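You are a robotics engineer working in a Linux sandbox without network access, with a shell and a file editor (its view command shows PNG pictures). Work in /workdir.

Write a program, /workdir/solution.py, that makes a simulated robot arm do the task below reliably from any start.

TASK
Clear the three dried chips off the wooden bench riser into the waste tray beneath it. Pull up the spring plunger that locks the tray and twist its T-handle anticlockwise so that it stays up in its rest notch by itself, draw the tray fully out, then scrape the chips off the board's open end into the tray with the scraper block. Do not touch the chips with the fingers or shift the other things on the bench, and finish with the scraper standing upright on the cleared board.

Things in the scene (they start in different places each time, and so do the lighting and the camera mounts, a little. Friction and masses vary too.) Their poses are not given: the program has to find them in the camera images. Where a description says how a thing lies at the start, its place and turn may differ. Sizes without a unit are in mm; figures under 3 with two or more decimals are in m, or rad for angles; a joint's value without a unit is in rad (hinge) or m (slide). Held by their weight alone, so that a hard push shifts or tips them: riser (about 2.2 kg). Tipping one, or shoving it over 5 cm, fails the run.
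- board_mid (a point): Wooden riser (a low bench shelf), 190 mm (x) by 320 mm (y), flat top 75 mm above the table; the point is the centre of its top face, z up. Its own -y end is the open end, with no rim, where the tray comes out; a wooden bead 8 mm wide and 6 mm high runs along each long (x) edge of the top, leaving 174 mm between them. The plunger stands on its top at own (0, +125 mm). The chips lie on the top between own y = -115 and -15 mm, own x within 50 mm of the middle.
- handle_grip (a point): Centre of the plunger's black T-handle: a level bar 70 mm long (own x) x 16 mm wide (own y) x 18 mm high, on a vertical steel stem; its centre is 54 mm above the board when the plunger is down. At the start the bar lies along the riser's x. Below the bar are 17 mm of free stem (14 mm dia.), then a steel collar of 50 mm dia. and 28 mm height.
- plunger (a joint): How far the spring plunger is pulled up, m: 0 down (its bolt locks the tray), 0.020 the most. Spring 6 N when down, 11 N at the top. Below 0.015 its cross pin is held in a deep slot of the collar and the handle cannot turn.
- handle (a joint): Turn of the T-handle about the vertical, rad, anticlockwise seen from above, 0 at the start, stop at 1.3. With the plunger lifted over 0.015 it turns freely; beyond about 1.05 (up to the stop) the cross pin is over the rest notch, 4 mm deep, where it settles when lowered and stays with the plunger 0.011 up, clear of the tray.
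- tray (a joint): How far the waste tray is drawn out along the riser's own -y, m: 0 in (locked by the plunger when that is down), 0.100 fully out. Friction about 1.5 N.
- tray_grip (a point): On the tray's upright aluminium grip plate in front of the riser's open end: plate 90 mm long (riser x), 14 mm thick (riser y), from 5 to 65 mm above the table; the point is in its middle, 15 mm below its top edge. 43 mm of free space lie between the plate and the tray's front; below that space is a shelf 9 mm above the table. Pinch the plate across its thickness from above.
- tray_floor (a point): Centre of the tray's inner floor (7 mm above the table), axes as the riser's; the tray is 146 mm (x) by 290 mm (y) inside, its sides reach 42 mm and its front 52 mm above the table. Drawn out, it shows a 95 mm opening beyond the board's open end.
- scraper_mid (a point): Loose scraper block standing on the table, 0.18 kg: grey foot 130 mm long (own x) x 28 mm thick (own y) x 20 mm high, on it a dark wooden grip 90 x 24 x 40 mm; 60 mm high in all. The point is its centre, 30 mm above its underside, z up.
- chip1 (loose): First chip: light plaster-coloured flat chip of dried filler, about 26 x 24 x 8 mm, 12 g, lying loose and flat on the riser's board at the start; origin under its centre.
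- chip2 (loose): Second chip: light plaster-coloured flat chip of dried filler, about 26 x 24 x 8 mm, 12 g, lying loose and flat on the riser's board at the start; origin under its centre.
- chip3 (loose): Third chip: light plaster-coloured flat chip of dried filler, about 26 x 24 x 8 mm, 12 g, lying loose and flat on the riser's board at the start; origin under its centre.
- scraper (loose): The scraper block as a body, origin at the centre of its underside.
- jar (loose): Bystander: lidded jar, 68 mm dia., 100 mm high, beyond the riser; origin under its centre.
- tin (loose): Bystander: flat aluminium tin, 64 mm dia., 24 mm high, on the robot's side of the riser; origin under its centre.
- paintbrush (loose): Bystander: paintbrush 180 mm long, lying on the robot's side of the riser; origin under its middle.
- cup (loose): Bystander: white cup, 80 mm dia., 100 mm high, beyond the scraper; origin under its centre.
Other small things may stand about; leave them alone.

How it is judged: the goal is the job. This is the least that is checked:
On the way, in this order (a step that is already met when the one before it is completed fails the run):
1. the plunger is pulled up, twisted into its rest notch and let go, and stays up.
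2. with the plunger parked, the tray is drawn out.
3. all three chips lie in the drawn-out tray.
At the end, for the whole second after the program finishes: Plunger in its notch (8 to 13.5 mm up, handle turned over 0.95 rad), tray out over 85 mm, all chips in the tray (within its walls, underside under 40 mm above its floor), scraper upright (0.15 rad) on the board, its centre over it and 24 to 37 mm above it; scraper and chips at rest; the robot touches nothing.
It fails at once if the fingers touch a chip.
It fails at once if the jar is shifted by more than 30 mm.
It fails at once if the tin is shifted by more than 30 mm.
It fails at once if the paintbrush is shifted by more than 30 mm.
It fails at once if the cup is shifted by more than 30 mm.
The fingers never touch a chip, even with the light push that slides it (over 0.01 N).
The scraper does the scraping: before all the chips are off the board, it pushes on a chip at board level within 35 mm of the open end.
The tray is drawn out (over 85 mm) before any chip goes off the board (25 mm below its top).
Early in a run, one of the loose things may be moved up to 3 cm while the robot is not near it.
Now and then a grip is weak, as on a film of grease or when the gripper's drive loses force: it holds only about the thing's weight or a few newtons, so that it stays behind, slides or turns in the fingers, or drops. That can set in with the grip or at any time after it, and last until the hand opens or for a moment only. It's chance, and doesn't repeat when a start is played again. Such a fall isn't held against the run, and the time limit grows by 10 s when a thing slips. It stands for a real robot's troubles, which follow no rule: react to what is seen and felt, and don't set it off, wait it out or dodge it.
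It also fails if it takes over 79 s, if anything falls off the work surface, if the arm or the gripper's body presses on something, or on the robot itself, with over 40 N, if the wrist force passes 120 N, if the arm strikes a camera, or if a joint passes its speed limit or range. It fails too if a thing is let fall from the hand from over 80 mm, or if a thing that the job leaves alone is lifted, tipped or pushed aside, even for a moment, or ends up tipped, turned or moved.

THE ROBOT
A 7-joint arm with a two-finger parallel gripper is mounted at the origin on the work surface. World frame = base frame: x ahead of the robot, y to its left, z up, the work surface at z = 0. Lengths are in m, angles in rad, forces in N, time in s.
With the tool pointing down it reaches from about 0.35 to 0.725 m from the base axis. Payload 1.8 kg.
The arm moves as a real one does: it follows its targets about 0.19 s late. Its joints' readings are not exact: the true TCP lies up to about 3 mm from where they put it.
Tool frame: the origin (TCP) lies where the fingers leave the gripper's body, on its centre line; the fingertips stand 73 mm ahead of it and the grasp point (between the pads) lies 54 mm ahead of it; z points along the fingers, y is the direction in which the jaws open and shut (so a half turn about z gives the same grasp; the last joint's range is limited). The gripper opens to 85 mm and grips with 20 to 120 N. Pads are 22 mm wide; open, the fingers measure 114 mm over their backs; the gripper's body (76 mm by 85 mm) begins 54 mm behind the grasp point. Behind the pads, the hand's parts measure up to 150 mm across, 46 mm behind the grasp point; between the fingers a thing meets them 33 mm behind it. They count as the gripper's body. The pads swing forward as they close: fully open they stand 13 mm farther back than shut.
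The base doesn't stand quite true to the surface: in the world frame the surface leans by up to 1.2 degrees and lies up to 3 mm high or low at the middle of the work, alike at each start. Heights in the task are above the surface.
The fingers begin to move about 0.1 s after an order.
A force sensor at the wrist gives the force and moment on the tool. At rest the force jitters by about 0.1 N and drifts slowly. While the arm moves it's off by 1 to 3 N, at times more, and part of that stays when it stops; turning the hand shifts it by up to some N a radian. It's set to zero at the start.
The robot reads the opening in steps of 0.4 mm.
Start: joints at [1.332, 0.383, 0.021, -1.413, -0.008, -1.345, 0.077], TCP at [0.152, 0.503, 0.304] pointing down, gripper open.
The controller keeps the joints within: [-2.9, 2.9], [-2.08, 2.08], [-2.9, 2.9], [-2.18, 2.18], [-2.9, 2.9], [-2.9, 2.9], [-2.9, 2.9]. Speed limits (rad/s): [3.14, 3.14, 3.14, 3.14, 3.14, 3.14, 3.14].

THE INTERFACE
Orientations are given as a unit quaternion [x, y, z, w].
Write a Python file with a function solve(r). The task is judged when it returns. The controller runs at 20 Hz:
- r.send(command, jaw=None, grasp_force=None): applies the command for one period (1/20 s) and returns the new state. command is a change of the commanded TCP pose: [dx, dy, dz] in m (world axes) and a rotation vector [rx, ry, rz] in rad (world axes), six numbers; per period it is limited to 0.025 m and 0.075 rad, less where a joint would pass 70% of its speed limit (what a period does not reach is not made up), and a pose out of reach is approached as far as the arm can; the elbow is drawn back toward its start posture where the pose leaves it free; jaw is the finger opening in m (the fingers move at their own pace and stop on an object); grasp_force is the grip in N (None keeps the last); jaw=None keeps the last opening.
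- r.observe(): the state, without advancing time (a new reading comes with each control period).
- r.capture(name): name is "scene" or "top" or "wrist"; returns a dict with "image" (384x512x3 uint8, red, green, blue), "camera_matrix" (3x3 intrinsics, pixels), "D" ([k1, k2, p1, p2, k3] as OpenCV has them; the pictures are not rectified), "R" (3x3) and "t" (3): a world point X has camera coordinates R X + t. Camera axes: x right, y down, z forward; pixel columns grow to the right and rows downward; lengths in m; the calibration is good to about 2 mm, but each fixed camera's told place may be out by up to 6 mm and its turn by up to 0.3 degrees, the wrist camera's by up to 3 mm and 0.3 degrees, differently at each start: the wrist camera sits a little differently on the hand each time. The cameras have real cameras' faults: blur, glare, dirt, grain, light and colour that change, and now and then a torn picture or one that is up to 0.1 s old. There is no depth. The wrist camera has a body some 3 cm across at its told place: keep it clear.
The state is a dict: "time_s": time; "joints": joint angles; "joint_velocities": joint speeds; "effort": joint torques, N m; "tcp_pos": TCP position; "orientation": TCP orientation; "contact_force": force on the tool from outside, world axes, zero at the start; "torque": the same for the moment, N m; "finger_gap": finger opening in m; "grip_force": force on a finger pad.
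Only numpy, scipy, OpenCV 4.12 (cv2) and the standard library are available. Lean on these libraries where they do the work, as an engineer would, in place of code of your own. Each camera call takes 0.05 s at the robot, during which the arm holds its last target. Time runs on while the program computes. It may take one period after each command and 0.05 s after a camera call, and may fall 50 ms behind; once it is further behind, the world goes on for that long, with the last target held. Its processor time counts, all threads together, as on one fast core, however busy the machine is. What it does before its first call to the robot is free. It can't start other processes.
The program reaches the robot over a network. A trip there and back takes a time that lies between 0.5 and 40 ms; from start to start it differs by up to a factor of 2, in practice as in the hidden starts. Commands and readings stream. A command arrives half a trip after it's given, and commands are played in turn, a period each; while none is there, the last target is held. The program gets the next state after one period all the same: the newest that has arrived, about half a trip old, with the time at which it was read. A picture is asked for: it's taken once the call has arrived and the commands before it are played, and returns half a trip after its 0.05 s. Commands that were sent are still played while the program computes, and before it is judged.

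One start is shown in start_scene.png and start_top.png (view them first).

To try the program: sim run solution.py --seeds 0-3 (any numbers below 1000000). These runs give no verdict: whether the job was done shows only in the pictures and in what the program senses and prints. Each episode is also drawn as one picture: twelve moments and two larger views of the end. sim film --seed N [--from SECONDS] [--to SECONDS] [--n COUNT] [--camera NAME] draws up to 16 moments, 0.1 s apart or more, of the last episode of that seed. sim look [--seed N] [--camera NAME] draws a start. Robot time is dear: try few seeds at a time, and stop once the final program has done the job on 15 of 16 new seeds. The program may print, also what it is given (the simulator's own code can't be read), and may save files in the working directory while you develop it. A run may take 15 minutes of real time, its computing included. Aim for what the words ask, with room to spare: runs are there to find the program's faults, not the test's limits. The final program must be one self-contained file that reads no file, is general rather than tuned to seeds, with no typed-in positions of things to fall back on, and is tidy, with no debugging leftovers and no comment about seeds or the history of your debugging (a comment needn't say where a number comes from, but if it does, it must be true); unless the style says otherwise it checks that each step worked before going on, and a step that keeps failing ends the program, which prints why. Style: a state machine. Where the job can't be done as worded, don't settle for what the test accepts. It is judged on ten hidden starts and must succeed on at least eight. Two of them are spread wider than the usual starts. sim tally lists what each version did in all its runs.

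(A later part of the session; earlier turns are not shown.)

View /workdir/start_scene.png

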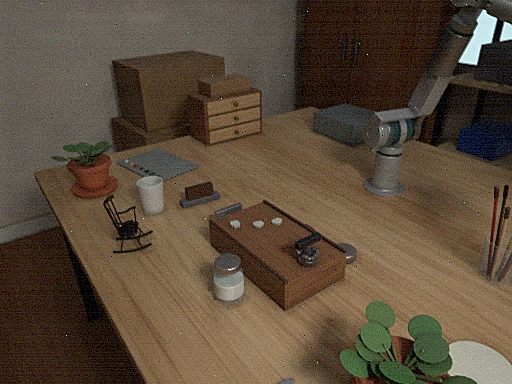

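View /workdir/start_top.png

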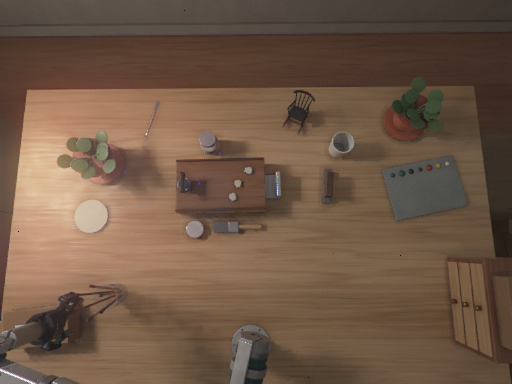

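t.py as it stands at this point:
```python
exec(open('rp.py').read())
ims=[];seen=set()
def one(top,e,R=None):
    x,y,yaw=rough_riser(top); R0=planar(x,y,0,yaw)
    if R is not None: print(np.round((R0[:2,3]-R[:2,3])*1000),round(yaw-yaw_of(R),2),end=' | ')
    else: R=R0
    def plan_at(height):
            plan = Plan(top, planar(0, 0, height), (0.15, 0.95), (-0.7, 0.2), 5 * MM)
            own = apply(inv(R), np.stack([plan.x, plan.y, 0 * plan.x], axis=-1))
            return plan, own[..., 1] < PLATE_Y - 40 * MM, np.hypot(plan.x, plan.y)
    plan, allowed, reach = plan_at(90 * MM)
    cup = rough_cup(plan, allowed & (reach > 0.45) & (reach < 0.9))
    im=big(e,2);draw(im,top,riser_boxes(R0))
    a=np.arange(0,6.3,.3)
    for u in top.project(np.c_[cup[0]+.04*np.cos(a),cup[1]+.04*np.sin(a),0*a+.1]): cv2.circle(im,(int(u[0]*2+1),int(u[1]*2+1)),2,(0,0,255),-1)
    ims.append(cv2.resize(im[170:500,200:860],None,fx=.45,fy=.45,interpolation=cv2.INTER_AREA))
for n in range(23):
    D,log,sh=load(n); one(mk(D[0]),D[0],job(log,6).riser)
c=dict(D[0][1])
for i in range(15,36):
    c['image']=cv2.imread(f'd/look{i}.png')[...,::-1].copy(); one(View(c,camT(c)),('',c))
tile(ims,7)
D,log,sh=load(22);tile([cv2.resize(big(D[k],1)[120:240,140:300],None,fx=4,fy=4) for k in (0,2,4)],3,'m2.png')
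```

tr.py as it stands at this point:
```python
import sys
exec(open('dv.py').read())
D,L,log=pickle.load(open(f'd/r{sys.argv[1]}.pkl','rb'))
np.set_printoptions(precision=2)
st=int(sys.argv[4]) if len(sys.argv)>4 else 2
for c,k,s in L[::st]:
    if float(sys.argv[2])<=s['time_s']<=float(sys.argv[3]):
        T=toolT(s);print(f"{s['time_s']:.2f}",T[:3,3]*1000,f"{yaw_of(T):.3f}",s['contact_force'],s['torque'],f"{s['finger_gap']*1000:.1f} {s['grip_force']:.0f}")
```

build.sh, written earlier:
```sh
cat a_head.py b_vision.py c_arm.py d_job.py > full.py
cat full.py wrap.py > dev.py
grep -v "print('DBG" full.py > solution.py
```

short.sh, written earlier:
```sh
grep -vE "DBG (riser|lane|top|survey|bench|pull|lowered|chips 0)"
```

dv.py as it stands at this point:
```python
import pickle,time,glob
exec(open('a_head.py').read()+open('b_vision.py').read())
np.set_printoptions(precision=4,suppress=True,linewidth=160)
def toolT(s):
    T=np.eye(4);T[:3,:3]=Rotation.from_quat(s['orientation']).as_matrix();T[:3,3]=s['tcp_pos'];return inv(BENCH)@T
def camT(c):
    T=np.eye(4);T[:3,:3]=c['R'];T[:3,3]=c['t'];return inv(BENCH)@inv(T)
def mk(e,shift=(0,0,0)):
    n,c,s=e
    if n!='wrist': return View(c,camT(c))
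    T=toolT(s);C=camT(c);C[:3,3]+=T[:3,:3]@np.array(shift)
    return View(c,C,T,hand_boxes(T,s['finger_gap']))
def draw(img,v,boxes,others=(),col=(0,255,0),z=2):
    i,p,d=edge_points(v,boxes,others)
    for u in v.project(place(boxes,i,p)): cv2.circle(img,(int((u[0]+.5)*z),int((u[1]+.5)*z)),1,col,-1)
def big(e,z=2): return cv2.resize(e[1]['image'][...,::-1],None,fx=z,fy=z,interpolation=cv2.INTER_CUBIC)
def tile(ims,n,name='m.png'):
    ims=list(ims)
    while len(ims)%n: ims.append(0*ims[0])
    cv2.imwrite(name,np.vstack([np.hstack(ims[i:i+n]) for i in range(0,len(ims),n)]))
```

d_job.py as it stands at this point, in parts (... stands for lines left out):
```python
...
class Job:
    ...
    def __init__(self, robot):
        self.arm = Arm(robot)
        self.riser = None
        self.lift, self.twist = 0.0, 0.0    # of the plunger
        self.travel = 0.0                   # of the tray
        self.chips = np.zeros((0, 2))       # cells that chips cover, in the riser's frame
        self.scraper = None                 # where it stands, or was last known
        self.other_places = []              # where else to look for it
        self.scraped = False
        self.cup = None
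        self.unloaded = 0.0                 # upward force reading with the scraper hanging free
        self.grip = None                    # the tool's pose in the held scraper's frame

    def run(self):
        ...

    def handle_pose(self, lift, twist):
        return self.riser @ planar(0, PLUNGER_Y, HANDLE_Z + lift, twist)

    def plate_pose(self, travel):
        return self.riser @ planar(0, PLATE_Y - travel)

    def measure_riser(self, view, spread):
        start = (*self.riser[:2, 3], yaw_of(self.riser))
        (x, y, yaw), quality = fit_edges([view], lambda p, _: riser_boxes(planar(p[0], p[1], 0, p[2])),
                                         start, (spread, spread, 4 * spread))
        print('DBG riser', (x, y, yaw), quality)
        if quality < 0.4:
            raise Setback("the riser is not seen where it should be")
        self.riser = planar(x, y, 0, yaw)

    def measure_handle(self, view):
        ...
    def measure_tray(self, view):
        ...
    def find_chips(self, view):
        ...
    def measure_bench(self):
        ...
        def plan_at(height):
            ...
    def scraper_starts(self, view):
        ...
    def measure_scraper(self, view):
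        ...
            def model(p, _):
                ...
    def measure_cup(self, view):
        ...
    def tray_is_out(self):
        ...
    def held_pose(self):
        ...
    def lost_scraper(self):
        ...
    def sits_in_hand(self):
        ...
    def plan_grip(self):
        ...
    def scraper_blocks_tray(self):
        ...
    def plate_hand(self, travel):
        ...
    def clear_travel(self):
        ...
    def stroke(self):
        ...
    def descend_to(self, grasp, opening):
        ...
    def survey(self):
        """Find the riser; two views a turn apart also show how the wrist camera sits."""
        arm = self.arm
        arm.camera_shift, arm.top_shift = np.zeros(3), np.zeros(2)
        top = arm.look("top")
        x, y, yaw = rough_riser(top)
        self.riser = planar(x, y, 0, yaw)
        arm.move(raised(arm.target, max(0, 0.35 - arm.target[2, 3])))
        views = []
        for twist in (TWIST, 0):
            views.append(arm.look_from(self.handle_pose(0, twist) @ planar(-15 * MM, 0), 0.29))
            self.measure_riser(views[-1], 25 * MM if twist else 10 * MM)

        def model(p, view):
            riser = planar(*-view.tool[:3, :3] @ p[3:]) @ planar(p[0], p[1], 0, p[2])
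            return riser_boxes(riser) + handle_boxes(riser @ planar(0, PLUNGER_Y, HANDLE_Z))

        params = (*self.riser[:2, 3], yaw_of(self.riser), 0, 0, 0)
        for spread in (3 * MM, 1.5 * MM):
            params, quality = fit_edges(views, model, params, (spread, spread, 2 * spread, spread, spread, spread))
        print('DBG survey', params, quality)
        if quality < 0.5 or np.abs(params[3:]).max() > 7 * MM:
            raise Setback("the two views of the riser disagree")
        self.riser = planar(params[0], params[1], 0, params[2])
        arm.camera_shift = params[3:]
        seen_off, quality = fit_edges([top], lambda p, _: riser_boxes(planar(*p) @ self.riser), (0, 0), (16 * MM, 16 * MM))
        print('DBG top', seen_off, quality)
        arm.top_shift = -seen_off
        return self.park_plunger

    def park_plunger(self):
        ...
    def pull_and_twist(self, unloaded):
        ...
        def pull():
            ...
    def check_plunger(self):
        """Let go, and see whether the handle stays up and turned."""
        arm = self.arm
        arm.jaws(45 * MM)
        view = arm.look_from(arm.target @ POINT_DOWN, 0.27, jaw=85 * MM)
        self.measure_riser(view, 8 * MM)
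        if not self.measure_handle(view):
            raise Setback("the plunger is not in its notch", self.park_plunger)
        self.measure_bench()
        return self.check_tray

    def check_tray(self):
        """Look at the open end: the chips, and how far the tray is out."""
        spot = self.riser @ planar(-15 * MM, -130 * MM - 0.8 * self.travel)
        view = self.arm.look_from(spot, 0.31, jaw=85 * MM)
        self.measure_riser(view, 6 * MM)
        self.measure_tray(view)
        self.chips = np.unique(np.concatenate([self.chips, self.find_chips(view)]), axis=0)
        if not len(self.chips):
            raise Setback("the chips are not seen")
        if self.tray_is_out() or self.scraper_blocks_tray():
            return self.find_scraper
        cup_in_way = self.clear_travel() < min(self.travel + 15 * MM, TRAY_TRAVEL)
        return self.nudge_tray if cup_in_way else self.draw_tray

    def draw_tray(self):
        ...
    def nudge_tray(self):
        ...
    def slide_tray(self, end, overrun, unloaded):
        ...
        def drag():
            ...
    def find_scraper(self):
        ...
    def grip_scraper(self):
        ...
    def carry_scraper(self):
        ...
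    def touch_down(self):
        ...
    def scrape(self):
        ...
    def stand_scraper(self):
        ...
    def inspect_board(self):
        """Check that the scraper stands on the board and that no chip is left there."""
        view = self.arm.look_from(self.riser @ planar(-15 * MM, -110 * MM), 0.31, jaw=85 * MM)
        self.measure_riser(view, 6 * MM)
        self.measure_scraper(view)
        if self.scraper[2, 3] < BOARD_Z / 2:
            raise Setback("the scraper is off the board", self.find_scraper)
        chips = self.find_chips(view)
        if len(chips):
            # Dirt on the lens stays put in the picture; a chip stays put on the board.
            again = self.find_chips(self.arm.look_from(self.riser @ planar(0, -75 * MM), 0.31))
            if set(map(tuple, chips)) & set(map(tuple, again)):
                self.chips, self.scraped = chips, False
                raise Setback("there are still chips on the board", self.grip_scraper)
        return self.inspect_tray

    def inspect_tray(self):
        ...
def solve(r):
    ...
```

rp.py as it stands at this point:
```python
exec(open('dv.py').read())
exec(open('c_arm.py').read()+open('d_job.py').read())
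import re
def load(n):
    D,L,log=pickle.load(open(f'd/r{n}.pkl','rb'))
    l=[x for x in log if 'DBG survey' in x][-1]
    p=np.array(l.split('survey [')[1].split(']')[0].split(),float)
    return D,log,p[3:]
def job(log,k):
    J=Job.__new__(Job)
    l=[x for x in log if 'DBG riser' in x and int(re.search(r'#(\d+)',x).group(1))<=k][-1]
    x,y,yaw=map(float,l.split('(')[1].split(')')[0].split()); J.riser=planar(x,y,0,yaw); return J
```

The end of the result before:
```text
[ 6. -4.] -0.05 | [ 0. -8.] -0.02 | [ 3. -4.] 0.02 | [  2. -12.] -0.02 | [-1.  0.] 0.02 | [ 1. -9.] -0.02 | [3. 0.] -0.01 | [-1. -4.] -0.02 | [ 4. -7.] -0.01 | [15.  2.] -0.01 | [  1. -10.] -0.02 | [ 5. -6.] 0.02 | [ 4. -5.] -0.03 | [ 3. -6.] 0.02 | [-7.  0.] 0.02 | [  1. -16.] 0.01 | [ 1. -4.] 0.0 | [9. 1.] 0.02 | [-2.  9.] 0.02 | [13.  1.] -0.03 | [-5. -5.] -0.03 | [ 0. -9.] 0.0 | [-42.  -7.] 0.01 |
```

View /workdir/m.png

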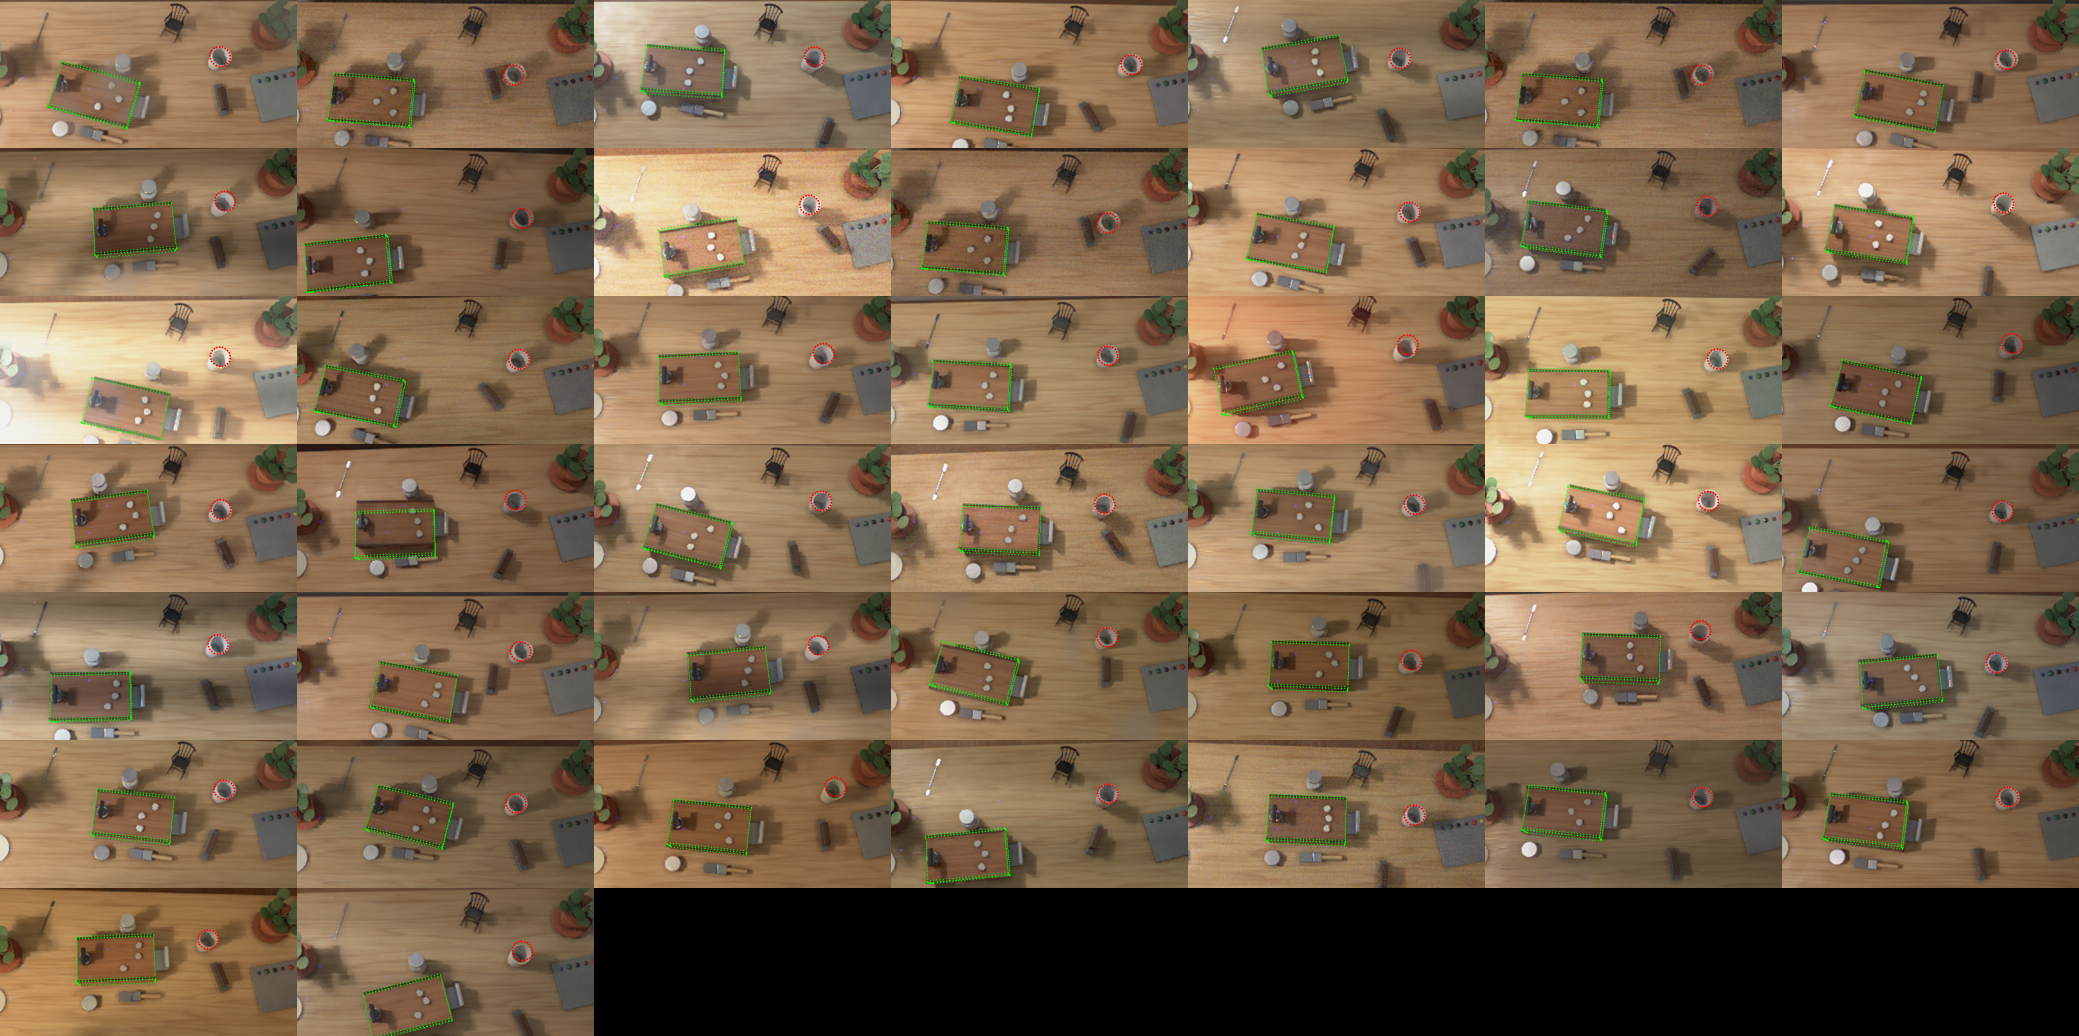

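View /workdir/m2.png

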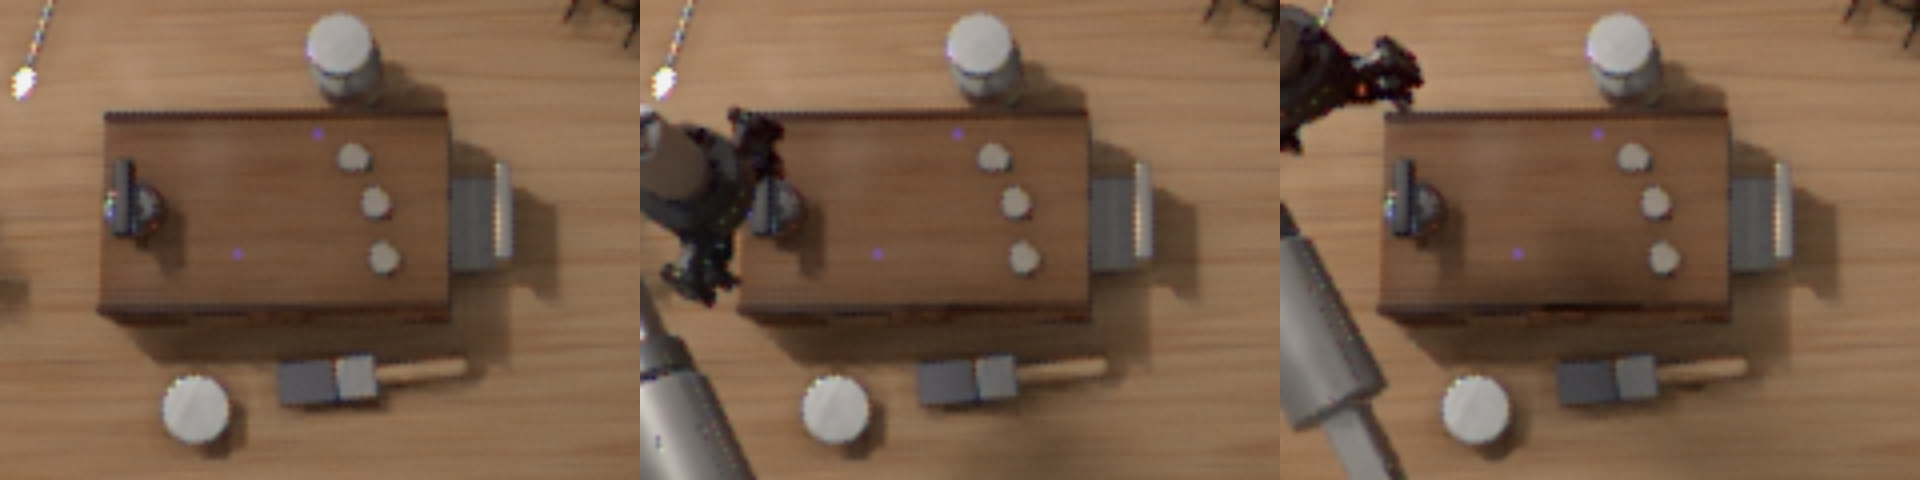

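```bash
cd /workdir; python3 - <<'E'
s=open('b_vision.py').read()
s=s.replace('''    wood = np.clip(plan.dark - np.median(plan.dark), -0.3, 1.0) + \\
        3 * np.clip(plan.red - np.median(plan.red), -0.05, 0.15)''','''    wood = (0.7 * np.clip(plan.dark - np.median(plan.dark), -0.3, 1.0)
            + 4 * np.clip(plan.red - np.median(plan.red), -0.05, 0.15))''')
open('b_vision.py','w').write(s)
s=open('d_job.py').read()
s=s.replace('''    def measure_riser(self, view, spread):
        start = (*self.riser[:2, 3], yaw_of(self.riser))
        (x, y, yaw), quality = fit_edges([view], lambda p, _: riser_boxes(planar(p[0], p[1], 0, p[2])),
                                         start, (spread, spread, 4 * spread))''','''    def measure_riser(self, view, spread, offsets=((0, 0),)):
        starts = [(*self.riser[:2, 3] + offset, yaw_of(self.riser)) for offset in offsets]
        (x, y, yaw), quality = best_fit(view, lambda p, _: riser_boxes(planar(p[0], p[1], 0, p[2])),
                                        starts, (spread, spread, 4 * spread))''')
a=s.index("        arm.camera_shift, arm.top_shift = np.zeros");b=s.index("        def model(p, view):")
s=s[:a]+'''        arm.camera_shift, arm.top_shift = np.zeros(3), np.zeros(2)
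        if self.riser is not None:
            arm.move(raised(self.home, 50 * MM))    # out of the top camera's way for another try
        top = arm.look("top")
        x, y, yaw = rough_riser(top)
        self.riser = planar(x, y, 0, yaw)
        arm.move(raised(self.home, 50 * MM))
        views = [arm.look_from(self.handle_pose(0, TWIST) @ planar(-15 * MM, 0), 0.29)]
        self.measure_riser(views[0], 22 * MM, np.array([(0, 0), (40, 0), (-40, 0), (0, 40), (0, -40)]) * MM)
        views.append(arm.look_from(self.handle_pose(0, 0) @ planar(-15 * MM, 0), 0.29))
        self.measure_riser(views[1], 10 * MM)

'''+s[b:]
s=s.replace("        self.riser = None\n","        self.home = self.arm.target\n        self.riser = None\n")
s=s.replace("self.measure_riser(view, 8 * MM)","self.measure_riser(view, 12 * MM)").replace("self.measure_riser(view, 6 * MM)","self.measure_riser(view, 12 * MM)")
open('d_job.py','w').write(s)
E
cat > t.py <<'E'
exec(open('rp.py').read())
np.set_printoptions(legacy='1.25',precision=3)
_p=print
def print(*a): pass
for n in range(23):
    D,log,sh=load(n); R=job(log,6).riser; x,y,yaw=rough_riser(mk(D[0]))
    J=job(log,6);J.riser=planar(x,y,0,yaw);t=time.time()
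    J.measure_riser(mk(D[1]),.022,np.array([(0, 0), (40, 0), (-40, 0), (0, 40), (0, -40)]) * MM);t=time.time()-t
    e=J.riser[:2,3]-R[:2,3]
    class A: look=staticmethod(lambda _:mk([d for d in D if d[0]=='top'][-1]))
    J.arm=A;J.measure_bench()
    _p(n,np.round(((x,y)-R[:2,3])*1000),np.round(e*1000),round(t,2),J.cup,[l.split('[')[-1] for l in log if 'bench' in l])
E
python3 t.py; sh build.sh;  sim run dev.py --seeds 6 | sh short.sh;for s in 19 25 27 30; do sim run dev.py --seeds $s | sh short.sh; done
```

```text
0 [ 6. -4.] [-1. -4.] 0.09 [ 0.69 -0.36] [' 0.685 -0.36 ]']
1 [ 0. -8.] [ 1. -3.] 0.08 [ 0.625 -0.34 ] [' 0.63 -0.34]']
2 [ 3. -4.] [ 2. -1.] 0.08 [ 0.68 -0.36] [' 0.67 -0.36]']
3 [ 2. -6.] [ 0. -3.] 0.08 [ 0.67  -0.405] [' 0.67  -0.405]']
4 [-1.  0.] [ 1. -3.] 0.08 [ 0.67  -0.315] [' 0.67  -0.325]']
5 [ 1. -9.] [ 2. -4.] 0.08 [ 0.63  -0.355] [' 0.63 -0.34]']
6 [9. 6.] [ 1. -2.] 0.09 [ 0.69 -0.38] [' 0.69 -0.39]']
7 [-1. -4.] [ 1. -3.] 0.09 [ 0.685 -0.345] [' 0.69 -0.35]']
8 [ 4. -7.] [-1. -4.] 0.08 [ 0.65 -0.38] [' 0.645 -0.38 ]']
9 [15.  2.] [1. 1.] 0.09 [ 0.695 -0.345] [' 0.68  -0.345]']
10 [  1. -10.] [ 1. -5.] 0.09 [ 0.625 -0.34 ] [' 0.63 -0.34]']
11 [ 5. -6.] [-3. -3.] 0.09 [ 0.65  -0.365] [' 0.65  -0.365]']
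12 [ 4. -5.] [ 2. -4.] 0.08 [ 0.675 -0.355] [' 0.67 -0.36]']
13 [ 3. -6.] [ 0. -2.] 0.09 [ 0.7  -0.36] [' 0.695 -0.365]']
14 [-7.  0.] [-1. -6.] 0.09 [ 0.665 -0.34 ] [' 0.67 -0.34]']
15 [  1. -16.] [-1. -5.] 0.09 [ 0.66  -0.385] [' 0.66  -0.375]']
16 [ 1. -4.] [ 2. -4.] 0.09 [ 0.665 -0.36 ] [' 0.65 -0.36]']
17 [9. 1.] [ 2. -2.] 0.08 [ 0.68  -0.355] [' 0.675 -0.365]']
18 [-2.  9.] [ 3. -4.] 0.08 [ 0.67  -0.335] [' 0.46  -0.535]']
19 [13.  7.] [ 5. -2.] 0.08 [ 0.665 -0.37 ] [' 0.66 -0.38]']
20 [-5. -5.] [ 0. -3.] 0.08 [ 0.715 -0.39 ] [' 0.72 -0.4 ]']
21 [ 0. -9.] [ 3. -1.] 0.09 [ 0.635 -0.375] [' 0.635 -0.375]']
22 [-0. -7.] [ 0. -0.] 0.09 [ 0.68 -0.35] [' 0.67  -0.345]']
seed 6: ran (57.03 s, 1.18 s of it while the program computed)
  peaks (forces smoothed over 0.04 s; joint_speed as a share of its limit): {'wrist_N': 11.95, 'joint_speed': 0.55}
  printed:
    [11.8 #2] DBG twisted 11.1817 0.0158
    [14.3 #3] DBG handle 0.0105 1.1993 0.7071
    [16.4 #5] DBG tray -0.0001 0.7014
    [16.4 #5] DBG chips 1872 [-0.056 -0.106] [ 0.052 -0.014]
    [21.6 #5] DBG drawn 0.1009 [-0.4613  1.5864  8.6989]
    [23.6 #6] DBG tray 0.0987 0.6267
    [23.6 #6] DBG chips 1808 [-0.056 -0.108] [ 0.054 -0.014]
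    [25.4 #7] DBG scraper 0.6317 -0.2740 0.0000 0.2467 0.9734
    [25.4 #7] DBG cup [ 0.635 -0.355] [ 0.6338 -0.3482] 0.3586
    [25.4 #7] DBG grip 26 -7.4761
    [29.2 #7] 29.2 s, grip_scraper: the scraper slipped in the fingers
    [31.5 #8] DBG scraper 0.6340 -0.2731 0.0000 0.2519 0.9821
    [31.5 #8] DBG cup [ 0.6338 -0.3482] [ 0.6337 -0.3476] 0.3951
    [31.5 #8] DBG grip 24 -6.6544
    [36.0 #8] 36.0 s, grip_scraper: the scraper slipped in the fingers
    [37.4 #9] DBG scraper 0.6374 -0.2742 0.0000 0.2554 0.9433
    [37.4 #9] DBG cup [ 0.6337 -0.3476] [ 0.6334 -0.3474] 0.3943
    [37.4 #9] DBG grip 24 -4.2171
    [40.5 #10] DBG inhand 0.0003 0.0010 0.7568
    [44.5 #11] DBG inhand -0.0004 -0.0001 0.7213
    [46.2 #11] DBG touchdown -0.0000
    [52.5 #12] DBG scraper 0.5194 0.1702 0.0750 -0.0455 0.9390
    [53.9 #13] DBG tray 0.0995 0.5249
    [53.9 #13] DBG spots [1.5495 1.3028 0.9495 0.4662 0.4592]
    [53.9 #13] Done: plunger parked, tray out, chips in the tray, scraper standing on the board.
    [55.6 #14] cup after [ 0.6334 -0.3474] [ 0.6336 -0.3473] 0.3819
    saved 23
seed 6 drawn, picture: /workdir/pics/film_32_6.png
1 run
seed 19: ran (44.92 s, 1.0 s of it while the program computed)
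  peaks (forces smoothed over 0.04 s; joint_speed as a share of its limit): {'wrist_N': 12.11, 'joint_speed': 0.35}
  printed:
    [11.3 #2] DBG twisted 11.2988 0.0161
    [13.9 #3] DBG handle 0.0059 1.2032 0.7475
    [16.0 #5] DBG tray -0.0001 0.7778
    [16.0 #5] DBG chips 1748 [-0.06  -0.082] [ 0.056 -0.022]
    [21.2 #5] DBG drawn 0.1001 [-1.2144  2.0587  8.2273]
    [23.3 #6] DBG tray 0.0988 0.6880
    [23.3 #6] DBG chips 1904 [-0.06  -0.082] [ 0.058 -0.02 ]
    [25.6 #7] DBG scraper 0.4999 -0.3315 0.0000 -0.2213 0.8412
    [25.6 #7] DBG grip 0 10.0000
    [29.0 #8] DBG inhand -0.0009 -0.0008 0.7983
    [33.4 #9] DBG inhand -0.0009 -0.0005 0.8067
    [35.1 #9] DBG touchdown 0.0009
    [41.3 #10] DBG scraper 0.4605 0.2175 0.0750 -0.2095 0.9691
    [43.4 #11] DBG tray 0.0993 0.6223
    [43.4 #11] DBG spots [1.2394 1.1545 0.8922 0.6687 0.5427]
    [43.4 #11] Done: plunger parked, tray out, chips in the tray, scraper standing on the board.
    saved 24
seed 19 drawn, picture: /workdir/pics/film_33_19.png
1 run
seed 25: ran (59.3 s, 1.07 s of it while the program computed)
  peaks (forces smoothed over 0.04 s; joint_speed as a share of its limit): {'wrist_N': 11.78, 'joint_speed': 0.35}
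  printed:
    [12.7 #2] DBG twisted 11.8418 0.0171
    [15.0 #3] DBG handle 0.0097 1.2187 0.7778
    [17.4 #5] DBG tray 0.0006 0.7153
    [17.4 #5] DBG chips 1732 [-0.062 -0.098] [ 0.058 -0.03 ]
    [18.9 #6] DBG scraper 0.5210 -0.3697 0.0000 0.3209 0.9095
    [18.9 #6] DBG grip 0 10.0000
    [22.7 #7] DBG inhand -0.0012 -0.0013 0.7815
    [25.9 #8] DBG inhand -0.0011 -0.0011 0.7479
    [27.6 #8] DBG touchdown 0.0021
    [30.7 #9] DBG tray 0.0002 0.7083
    [30.7 #9] DBG chips 1776 [-0.062 -0.098] [ 0.06 -0.03]
    [36.0 #9] DBG drawn 0.1010 [-1.3929  1.557   5.608 ]
    [38.4 #10] DBG tray 0.0994 0.6835
    [38.4 #10] DBG chips 2020 [-0.062 -0.098] [ 0.058 -0.028]
    [40.1 #11] DBG scraper 0.6446 -0.0124 0.0750 -0.0497 0.7709
    [40.1 #11] DBG grip 0 10.0000
    [43.5 #11] 43.5 s, grip_scraper: the scraper slipped in the fingers
    [44.9 #12] DBG scraper 0.6441 -0.0110 0.0750 -0.0444 0.7407
    [44.9 #12] DBG grip 0 10.0000
    [47.6 #13] DBG inhand -0.0001 0.0014 0.6807
    [48.4 #14] DBG inhand -0.0001 0.0012 0.6891
    [49.8 #14] DBG touchdown -0.0001
    [56.4 #15] DBG scraper 0.6437 -0.0683 0.0750 -0.0531 0.9907
    [57.8 #16] DBG tray 0.0998 0.6033
    [57.8 #16] DBG spots [1.8134 1.3654 0.6292 0.4596 0.3817]
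    [57.8 #16] Done: plunger parked, tray out, chips in the tray, scraper standing on the board.
    saved 25
seed 25 drawn, picture: /workdir/pics/film_34_25.png
1 run
seed 27: ran (53.51 s, 1.07 s of it while the program computed)
  peaks (forces smoothed over 0.04 s; joint_speed as a share of its limit): {'wrist_N': 11.77, 'joint_speed': 0.35}
  printed:
    [12.5 #2] DBG twisted 11.5859 0.0169
    [14.8 #3] DBG handle 0.0091 1.2107 0.7778
    [16.9 #5] DBG tray -0.0004 0.6736
    [16.9 #5] DBG chips 1844 [-0.06  -0.096] [ 0.06  -0.016]
    [18.3 #6] DBG scraper 0.5055 -0.3313 0.0000 -0.3777 0.9691
    [18.3 #6] DBG grip 0 10.0000
    [21.4 #7] DBG inhand 0.0002 0.0025 0.8319
    [24.6 #8] DBG inhand 0.0002 0.0019 0.7479
    [26.3 #8] DBG touchdown -0.0005
    [29.1 #9] DBG tray -0.0003 0.6458
    [29.1 #9] DBG chips 1900 [-0.058 -0.096] [ 0.06  -0.016]
    [35.3 #9] DBG drawn 0.1018 [-1.3024  4.5522  5.8049]
    [37.4 #10] DBG tray 0.0999 0.5493
    [37.4 #10] DBG chips 1968 [-0.06  -0.096] [ 0.06  -0.014]
    [38.8 #11] DBG scraper 0.5952 0.0269 0.0750 -0.0724 0.8786
    [38.8 #11] DBG grip 0 10.0000
    [41.9 #12] DBG inhand 0.0008 0.0018 0.7563
    [42.7 #13] DBG inhand 0.0008 0.0018 0.7479
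    [44.2 #13] DBG touchdown -0.0002
    [50.6 #14] DBG scraper 0.5901 -0.0439 0.0750 -0.0865 0.9821
    [52.0 #15] DBG tray 0.0999 0.5368
    [52.0 #15] DBG spots [1.4223 1.3555 1.0833 0.3549 0.1675]
    [52.0 #15] Done: plunger parked, tray out, chips in the tray, scraper standing on the board.
    saved 26
seed 27 drawn, picture: /workdir/pics/film_35_27.png
1 run
seed 30: ran (43.52 s, 0.97 s of it while the program computed)
  peaks (forces smoothed over 0.04 s; joint_speed as a share of its limit): {'wrist_N': 11.92, 'joint_speed': 0.35}
  printed:
    [11.7 #2] DBG twisted 11.2901 0.0157
    [14.2 #3] DBG handle 0.0098 1.2095 0.7374
    [16.3 #5] DBG tray 0.0008 0.7569
    [16.3 #5] DBG chips 1836 [-0.058 -0.086] [ 0.056 -0.032]
    [21.5 #5] DBG drawn 0.1023 [-1.9488  4.1795  6.3465]
    [23.5 #6] DBG tray 0.1000 0.7493
    [23.5 #6] DBG chips 1988 [-0.058 -0.086] [ 0.058 -0.03 ]
    [25.2 #7] DBG scraper 0.5536 -0.2818 0.0000 -0.4168 0.9476
    [25.2 #7] DBG grip 0 10.0000
    [27.9 #8] DBG inhand -0.0002 0.0014 0.8319
    [31.8 #9] DBG inhand -0.0001 0.0028 0.8067
    [33.5 #9] DBG touchdown -0.0003
    [40.7 #10] DBG scraper 0.4746 0.1660 0.0750 0.0674 0.9734
    [42.0 #11] DBG tray 0.1002 0.5724
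    [42.0 #11] DBG spots [1.4518 1.0508 0.9334 0.4052 0.4   ]
    [42.0 #11] Done: plunger parked, tray out, chips in the tray, scraper standing on the board.
    saved 27
seed 30 drawn, picture: /workdir/pics/film_36_30.png
1 run
```

```bash
cd /workdir; python3 tr.py 23 27.6 29.3 2; echo; python3 tr.py 23 34.3 36 2;echo; python3 tr.py 25 41.9 43.5 2; echo; python3 tr.py 25 26 28.3 2; python3 - <<'E'
exec(open('dv.py').read())
for n in range(28):
    L=pickle.load(open(f'd/r{n}.pkl','rb'))[1];o=0;ev=[];held=False
    for c,k,s in L:
        if k.get('grasp_force'): o=k['grasp_force']
        if k.get('jaw') is not None and k['jaw']>0: o=0;held=False
        if o and s['grip_force']>.8*o: held=True
        if o and held and s['grip_force']<.6*o: ev.append((round(s['time_s'],2),round(s['grip_force'])))
    if ev: print(n,len(ev),ev[0],ev[-1])
E
```

```text
27.62 [ 675.78 -262.42   97.81] 0.247 [ 1.41 -2.14 -0.06] [ 0.01 -0.21  0.09] 37.8 0
27.73 [ 675.86 -262.68   97.86] 0.247 [ 1.95 -2.79 -0.54] [-0.03 -0.25  0.13] 24.8 0
27.82 [ 675.91 -262.55   98.17] 0.247 [ 1.52 -2.11  2.07] [ 0.02 -0.14  0.07] 22.9 98
27.93 [ 675.87 -262.61   98.16] 0.247 [ 1.7  -2.19  2.71] [ 0.04 -0.13  0.07] 22.9 98
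28.02 [ 675.88 -262.6    98.13] 0.247 [ 1.89 -2.22  2.31] [ 0.03 -0.15  0.08] 22.9 98
28.12 [ 674.71 -261.95   97.96] 0.248 [ 1.46 -2.37 -0.04] [-0.03 -0.27  0.12] 23.6 36
28.23 [ 674.   -260.52   98.97] 0.249 [ 1.41 -1.75 -2.1 ] [ 0.05 -0.26  0.07] 23.6 24
28.32 [ 674.16 -261.49  102.14] 0.237 [ 1.61 -2.44 -1.9 ] [ 0.04 -0.24  0.07] 23.6 23
28.43 [ 674.83 -261.84  105.33] 0.241 [ 1.49 -1.93 -1.89] [ 0.06 -0.27  0.1 ] 23.6 22
28.52 [ 675.26 -261.93  107.29] 0.243 [ 1.21 -2.11 -1.78] [ 0.04 -0.25  0.08] 23.6 21
28.62 [ 675.41 -262.01  107.95] 0.244 [ 1.31 -2.26 -1.81] [ 0.05 -0.26  0.08] 23.6 20
28.73 [ 676.46 -262.11  107.63] 0.245 [ 1.17 -1.89 -2.13] [ 0.08 -0.24  0.08] 23.6 20
28.82 [ 677.54 -262.5   106.46] 0.245 [ 1.88 -2.27 -1.36] [ 0.05 -0.27  0.09] 23.6 23
28.93 [ 677.51 -262.39  105.47] 0.246 [ 1.13 -1.54  2.04] [ 0.18 -0.08  0.03] 23.6 23
29.02 [ 676.97 -262.85  102.75] 0.247 [ 1.23 -2.15 -0.52] [ 0.01 -0.2   0.09] 36.6 0
29.12 [ 676.75 -261.83  100.51] 0.248 [ 1.42 -1.84 -0.37] [ 0.04 -0.2   0.09] 37.8 0
29.23 [ 676.3  -262.52   99.38] 0.248 [ 1.45 -2.61 -0.11] [-0.   -0.19  0.11] 37.8 0

34.34 [ 665.52 -265.51  100.63] 0.252 [ 1.91 -2.02  0.28] [-0.04 -0.04  0.08] 37.8 0
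34.44 [ 665.66 -265.54  100.72] 0.252 [ 2.02 -1.97  0.32] [-0.06 -0.06  0.09] 37.8 0
34.54 [ 665.69 -265.62  100.79] 0.251 [ 1.73 -1.29  0.66] [-0.16 -0.1   0.09] 24.8 1
34.64 [ 665.89 -265.61  101.11] 0.252 [ 1.99 -1.94  1.77] [ 0.01 -0.02  0.08] 22.9 99
34.74 [ 665.9  -265.57  101.09] 0.252 [ 1.96 -1.92  0.64] [-0.03 -0.05  0.08] 22.9 99
34.84 [ 665.85 -265.52  100.92] 0.252 [ 1.93 -1.86 -0.64] [-0.06 -0.07  0.08] 23.6 18
34.94 [ 665.36 -265.29  101.53] 0.257 [ 1.86 -1.77 -1.2 ] [-0.03 -0.08  0.08] 23.6 16
35.04 [ 664.88 -265.51  104.09] 0.255 [ 1.74 -2.09 -0.59] [-0.03 -0.04  0.08] 23.6 15
35.14 [ 664.79 -265.62  108.24] 0.254 [ 1.89 -1.64 -0.62] [ 0.02 -0.05  0.06] 23.6 13
35.24 [ 664.7 -265.6  110.7] 0.253 [ 1.87 -1.8  -0.42] [-0.02 -0.05  0.09] 23.6 11
35.34 [ 664.9  -265.55  111.7 ] 0.253 [ 1.45 -2.   -0.94] [-0.03  0.01  0.07] 23.6 16
35.44 [ 665.03 -265.48  111.92] 0.253 [ 1.1  -1.79 -0.23] [-0.01  0.06  0.07] 23.6 16
35.54 [ 666.51 -265.76  111.98] 0.252 [ 1.07 -1.8   0.02] [0.03 0.08 0.07] 23.6 16
35.64 [ 668.13 -266.3   111.88] 0.252 [ 1.11 -1.94  2.17] [0.09 0.09 0.08] 23.6 16
35.74 [ 668.25 -266.16  108.7 ] 0.252 [ 1.86 -2.12  1.95] [-0.01 -0.07  0.08] 23.6 18
35.84 [ 667.06 -265.6   104.77] 0.252 [ 1.37 -2.12  0.18] [-0.05 -0.03  0.07] 36.6 0
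35.94 [ 666.69 -265.35  102.95] 0.252 [ 1.83 -2.02  0.19] [-0.05 -0.03  0.08] 37.8 0

41.95 [645.03 -12.05 174.83] -0.051 [-0.12  0.56  0.47] [-0.01 -0.01 -0.  ] 37.8 0
42.05 [645.02 -12.12 174.74] -0.051 [-0.14  0.92  0.87] [-0.07 -0.01 -0.03] 26.0 1
42.15 [645.1  -12.4  175.01] -0.051 [0.14 0.78 3.79] [ 0.02  0.02 -0.02] 22.9 99
42.25 [645.08 -12.4  175.02] -0.051 [-0.01  0.45  3.79] [ 0.05  0.02 -0.  ] 22.9 99
42.35 [645.09 -12.38 174.81] -0.051 [0.34 0.11 0.51] [-0.06 -0.01  0.  ] 23.6 14
42.45 [644.04 -12.09 174.72] -0.051 [0.53 0.14 0.74] [-0.02 -0.09  0.  ] 24.0 9
42.55 [643.01 -11.58 175.99] -0.052 [ 0.16  0.19 -0.7 ] [-0.01  0.    0.  ] 24.0 8
42.65 [643.73 -11.58 180.1 ] -0.052 [ 0.34  0.36 -0.17] [ 0.03 -0.    0.01] 24.0 7
42.75 [644.28 -11.64 183.06] -0.052 [-0.2   0.47 -0.08] [0.03 0.   0.  ] 24.0 6
42.85 [644.55 -11.61 184.64] -0.051 [ 0.26  0.38 -0.23] [ 0.01  0.01 -0.01] 24.0 8
42.95 [644.63 -11.62 185.05] -0.051 [-0.1   0.45  0.18] [ 0.01 -0.   -0.02] 24.0 8
43.05 [644.64 -11.64 185.07] -0.051 [-0.2   0.55  0.05] [ 0.05  0.01 -0.  ] 24.0 8
43.15 [646.2  -11.88 184.5 ] -0.050 [-0.1   0.78  1.59] [ 0.04  0.04 -0.  ] 24.0 9
43.25 [646.3  -11.92 181.16] -0.050 [0.53 0.61 1.04] [ 0.05 -0.02  0.  ] 24.0 10
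43.35 [645.65 -12.15 177.96] -0.050 [0.25 0.81 0.37] [-0.01  0.01 -0.01] 35.9 0
43.45 [645.38 -12.36 176.37] -0.050 [0.34 0.5  0.34] [-0.01  0.01  0.  ] 37.8 0

26.03 [645.69 -14.45 214.08] -0.058 [ 0.17  0.1  -1.22] [-0.03  0.01 -0.  ] 22.5 98
26.13 [646.03 -14.14 213.19] -0.057 [ 0.01  0.35 -0.84] [-0.    0.01  0.  ] 22.5 98
26.23 [647.54 -13.62 209.17] -0.056 [ 0.28  0.47 -1.01] [-0.01 -0.02 -0.  ] 22.5 98
26.33 [647.58 -13.11 201.58] -0.056 [ 0.12  0.83 -0.65] [-0.01  0.    0.  ] 22.5 98
26.43 [646.52 -12.88 193.75] -0.055 [-0.06  1.11 -1.49] [0.01 0.01 0.01] 22.5 98
26.53 [646.13 -12.8  188.27] -0.055 [ 0.14  0.49 -1.61] [-0.    0.01 -0.  ] 22.5 98
26.63 [646.02 -12.86 185.81] -0.055 [ 0.16  0.46 -1.49] [ 0.01  0.   -0.  ] 22.5 98
26.73 [646.03 -12.62 184.85] -0.054 [-0.11  0.38 -1.28] [ 0.   -0.   -0.01] 22.5 98
26.83 [646.   -12.17 184.02] -0.054 [ 0.15  0.51 -1.08] [0.02 0.   0.  ] 22.5 98
26.93 [645.97 -12.11 182.73] -0.053 [ 0.25  0.12 -1.19] [-0.02 -0.   -0.  ] 22.5 98
27.03 [645.89 -12.06 181.01] -0.054 [ 0.28  0.17 -1.04] [ 0. -0. -0.] 22.5 98
27.13 [645.89 -12.63 179.31] -0.054 [ 0.32  0.25 -0.96] [-0.01 -0.    0.01] 22.5 98
27.23 [645.86 -12.85 177.52] -0.055 [ 0.17  0.51 -0.95] [-0.01  0.01  0.  ] 22.5 98
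27.33 [645.9  -12.9  177.19] -0.055 [0.75 0.88 4.47] [ 0.15  0.12 -0.03] 22.5 99
27.43 [645.89 -12.9  177.16] -0.055 [-0.45  1.08  7.16] [ 0.25  0.38 -0.  ] 22.5 99
27.53 [645.9  -12.86 177.17] -0.055 [-0.7   1.22  7.24] [ 0.22  0.42 -0.01] 22.5 99
27.63 [645.89 -12.81 177.18] -0.055 [0.13 1.12 6.77] [ 0.24  0.25 -0.02] 22.5 99
27.73 [645.91 -12.76 177.18] -0.055 [0.86 1.15 6.36] [ 0.24  0.09 -0.03] 22.5 99
27.83 [645.92 -12.67 177.18] -0.055 [0.85 1.23 6.52] [ 0.23  0.09 -0.05] 22.5 99
27.93 [645.93 -12.67 177.17] -0.055 [0.89 1.17 6.35] [ 0.22  0.1  -0.06] 22.5 99
28.03 [645.92 -12.61 177.19] -0.055 [0.84 1.19 6.35] [ 0.23  0.1  -0.06] 22.5 99
28.13 [645.93 -12.59 177.21] -0.055 [0.73 1.31 6.3 ] [ 0.24  0.11 -0.06] 22.5 99
28.23 [645.95 -12.57 177.21] -0.055 [0.7  1.38 6.16] [ 0.23  0.1  -0.06] 22.5 99
10 17 (55.67, 21) (56.53, 17)
23 33 (28.12, 36) (35.64, 16)
25 17 (42.35, 14) (43.15, 9)
```

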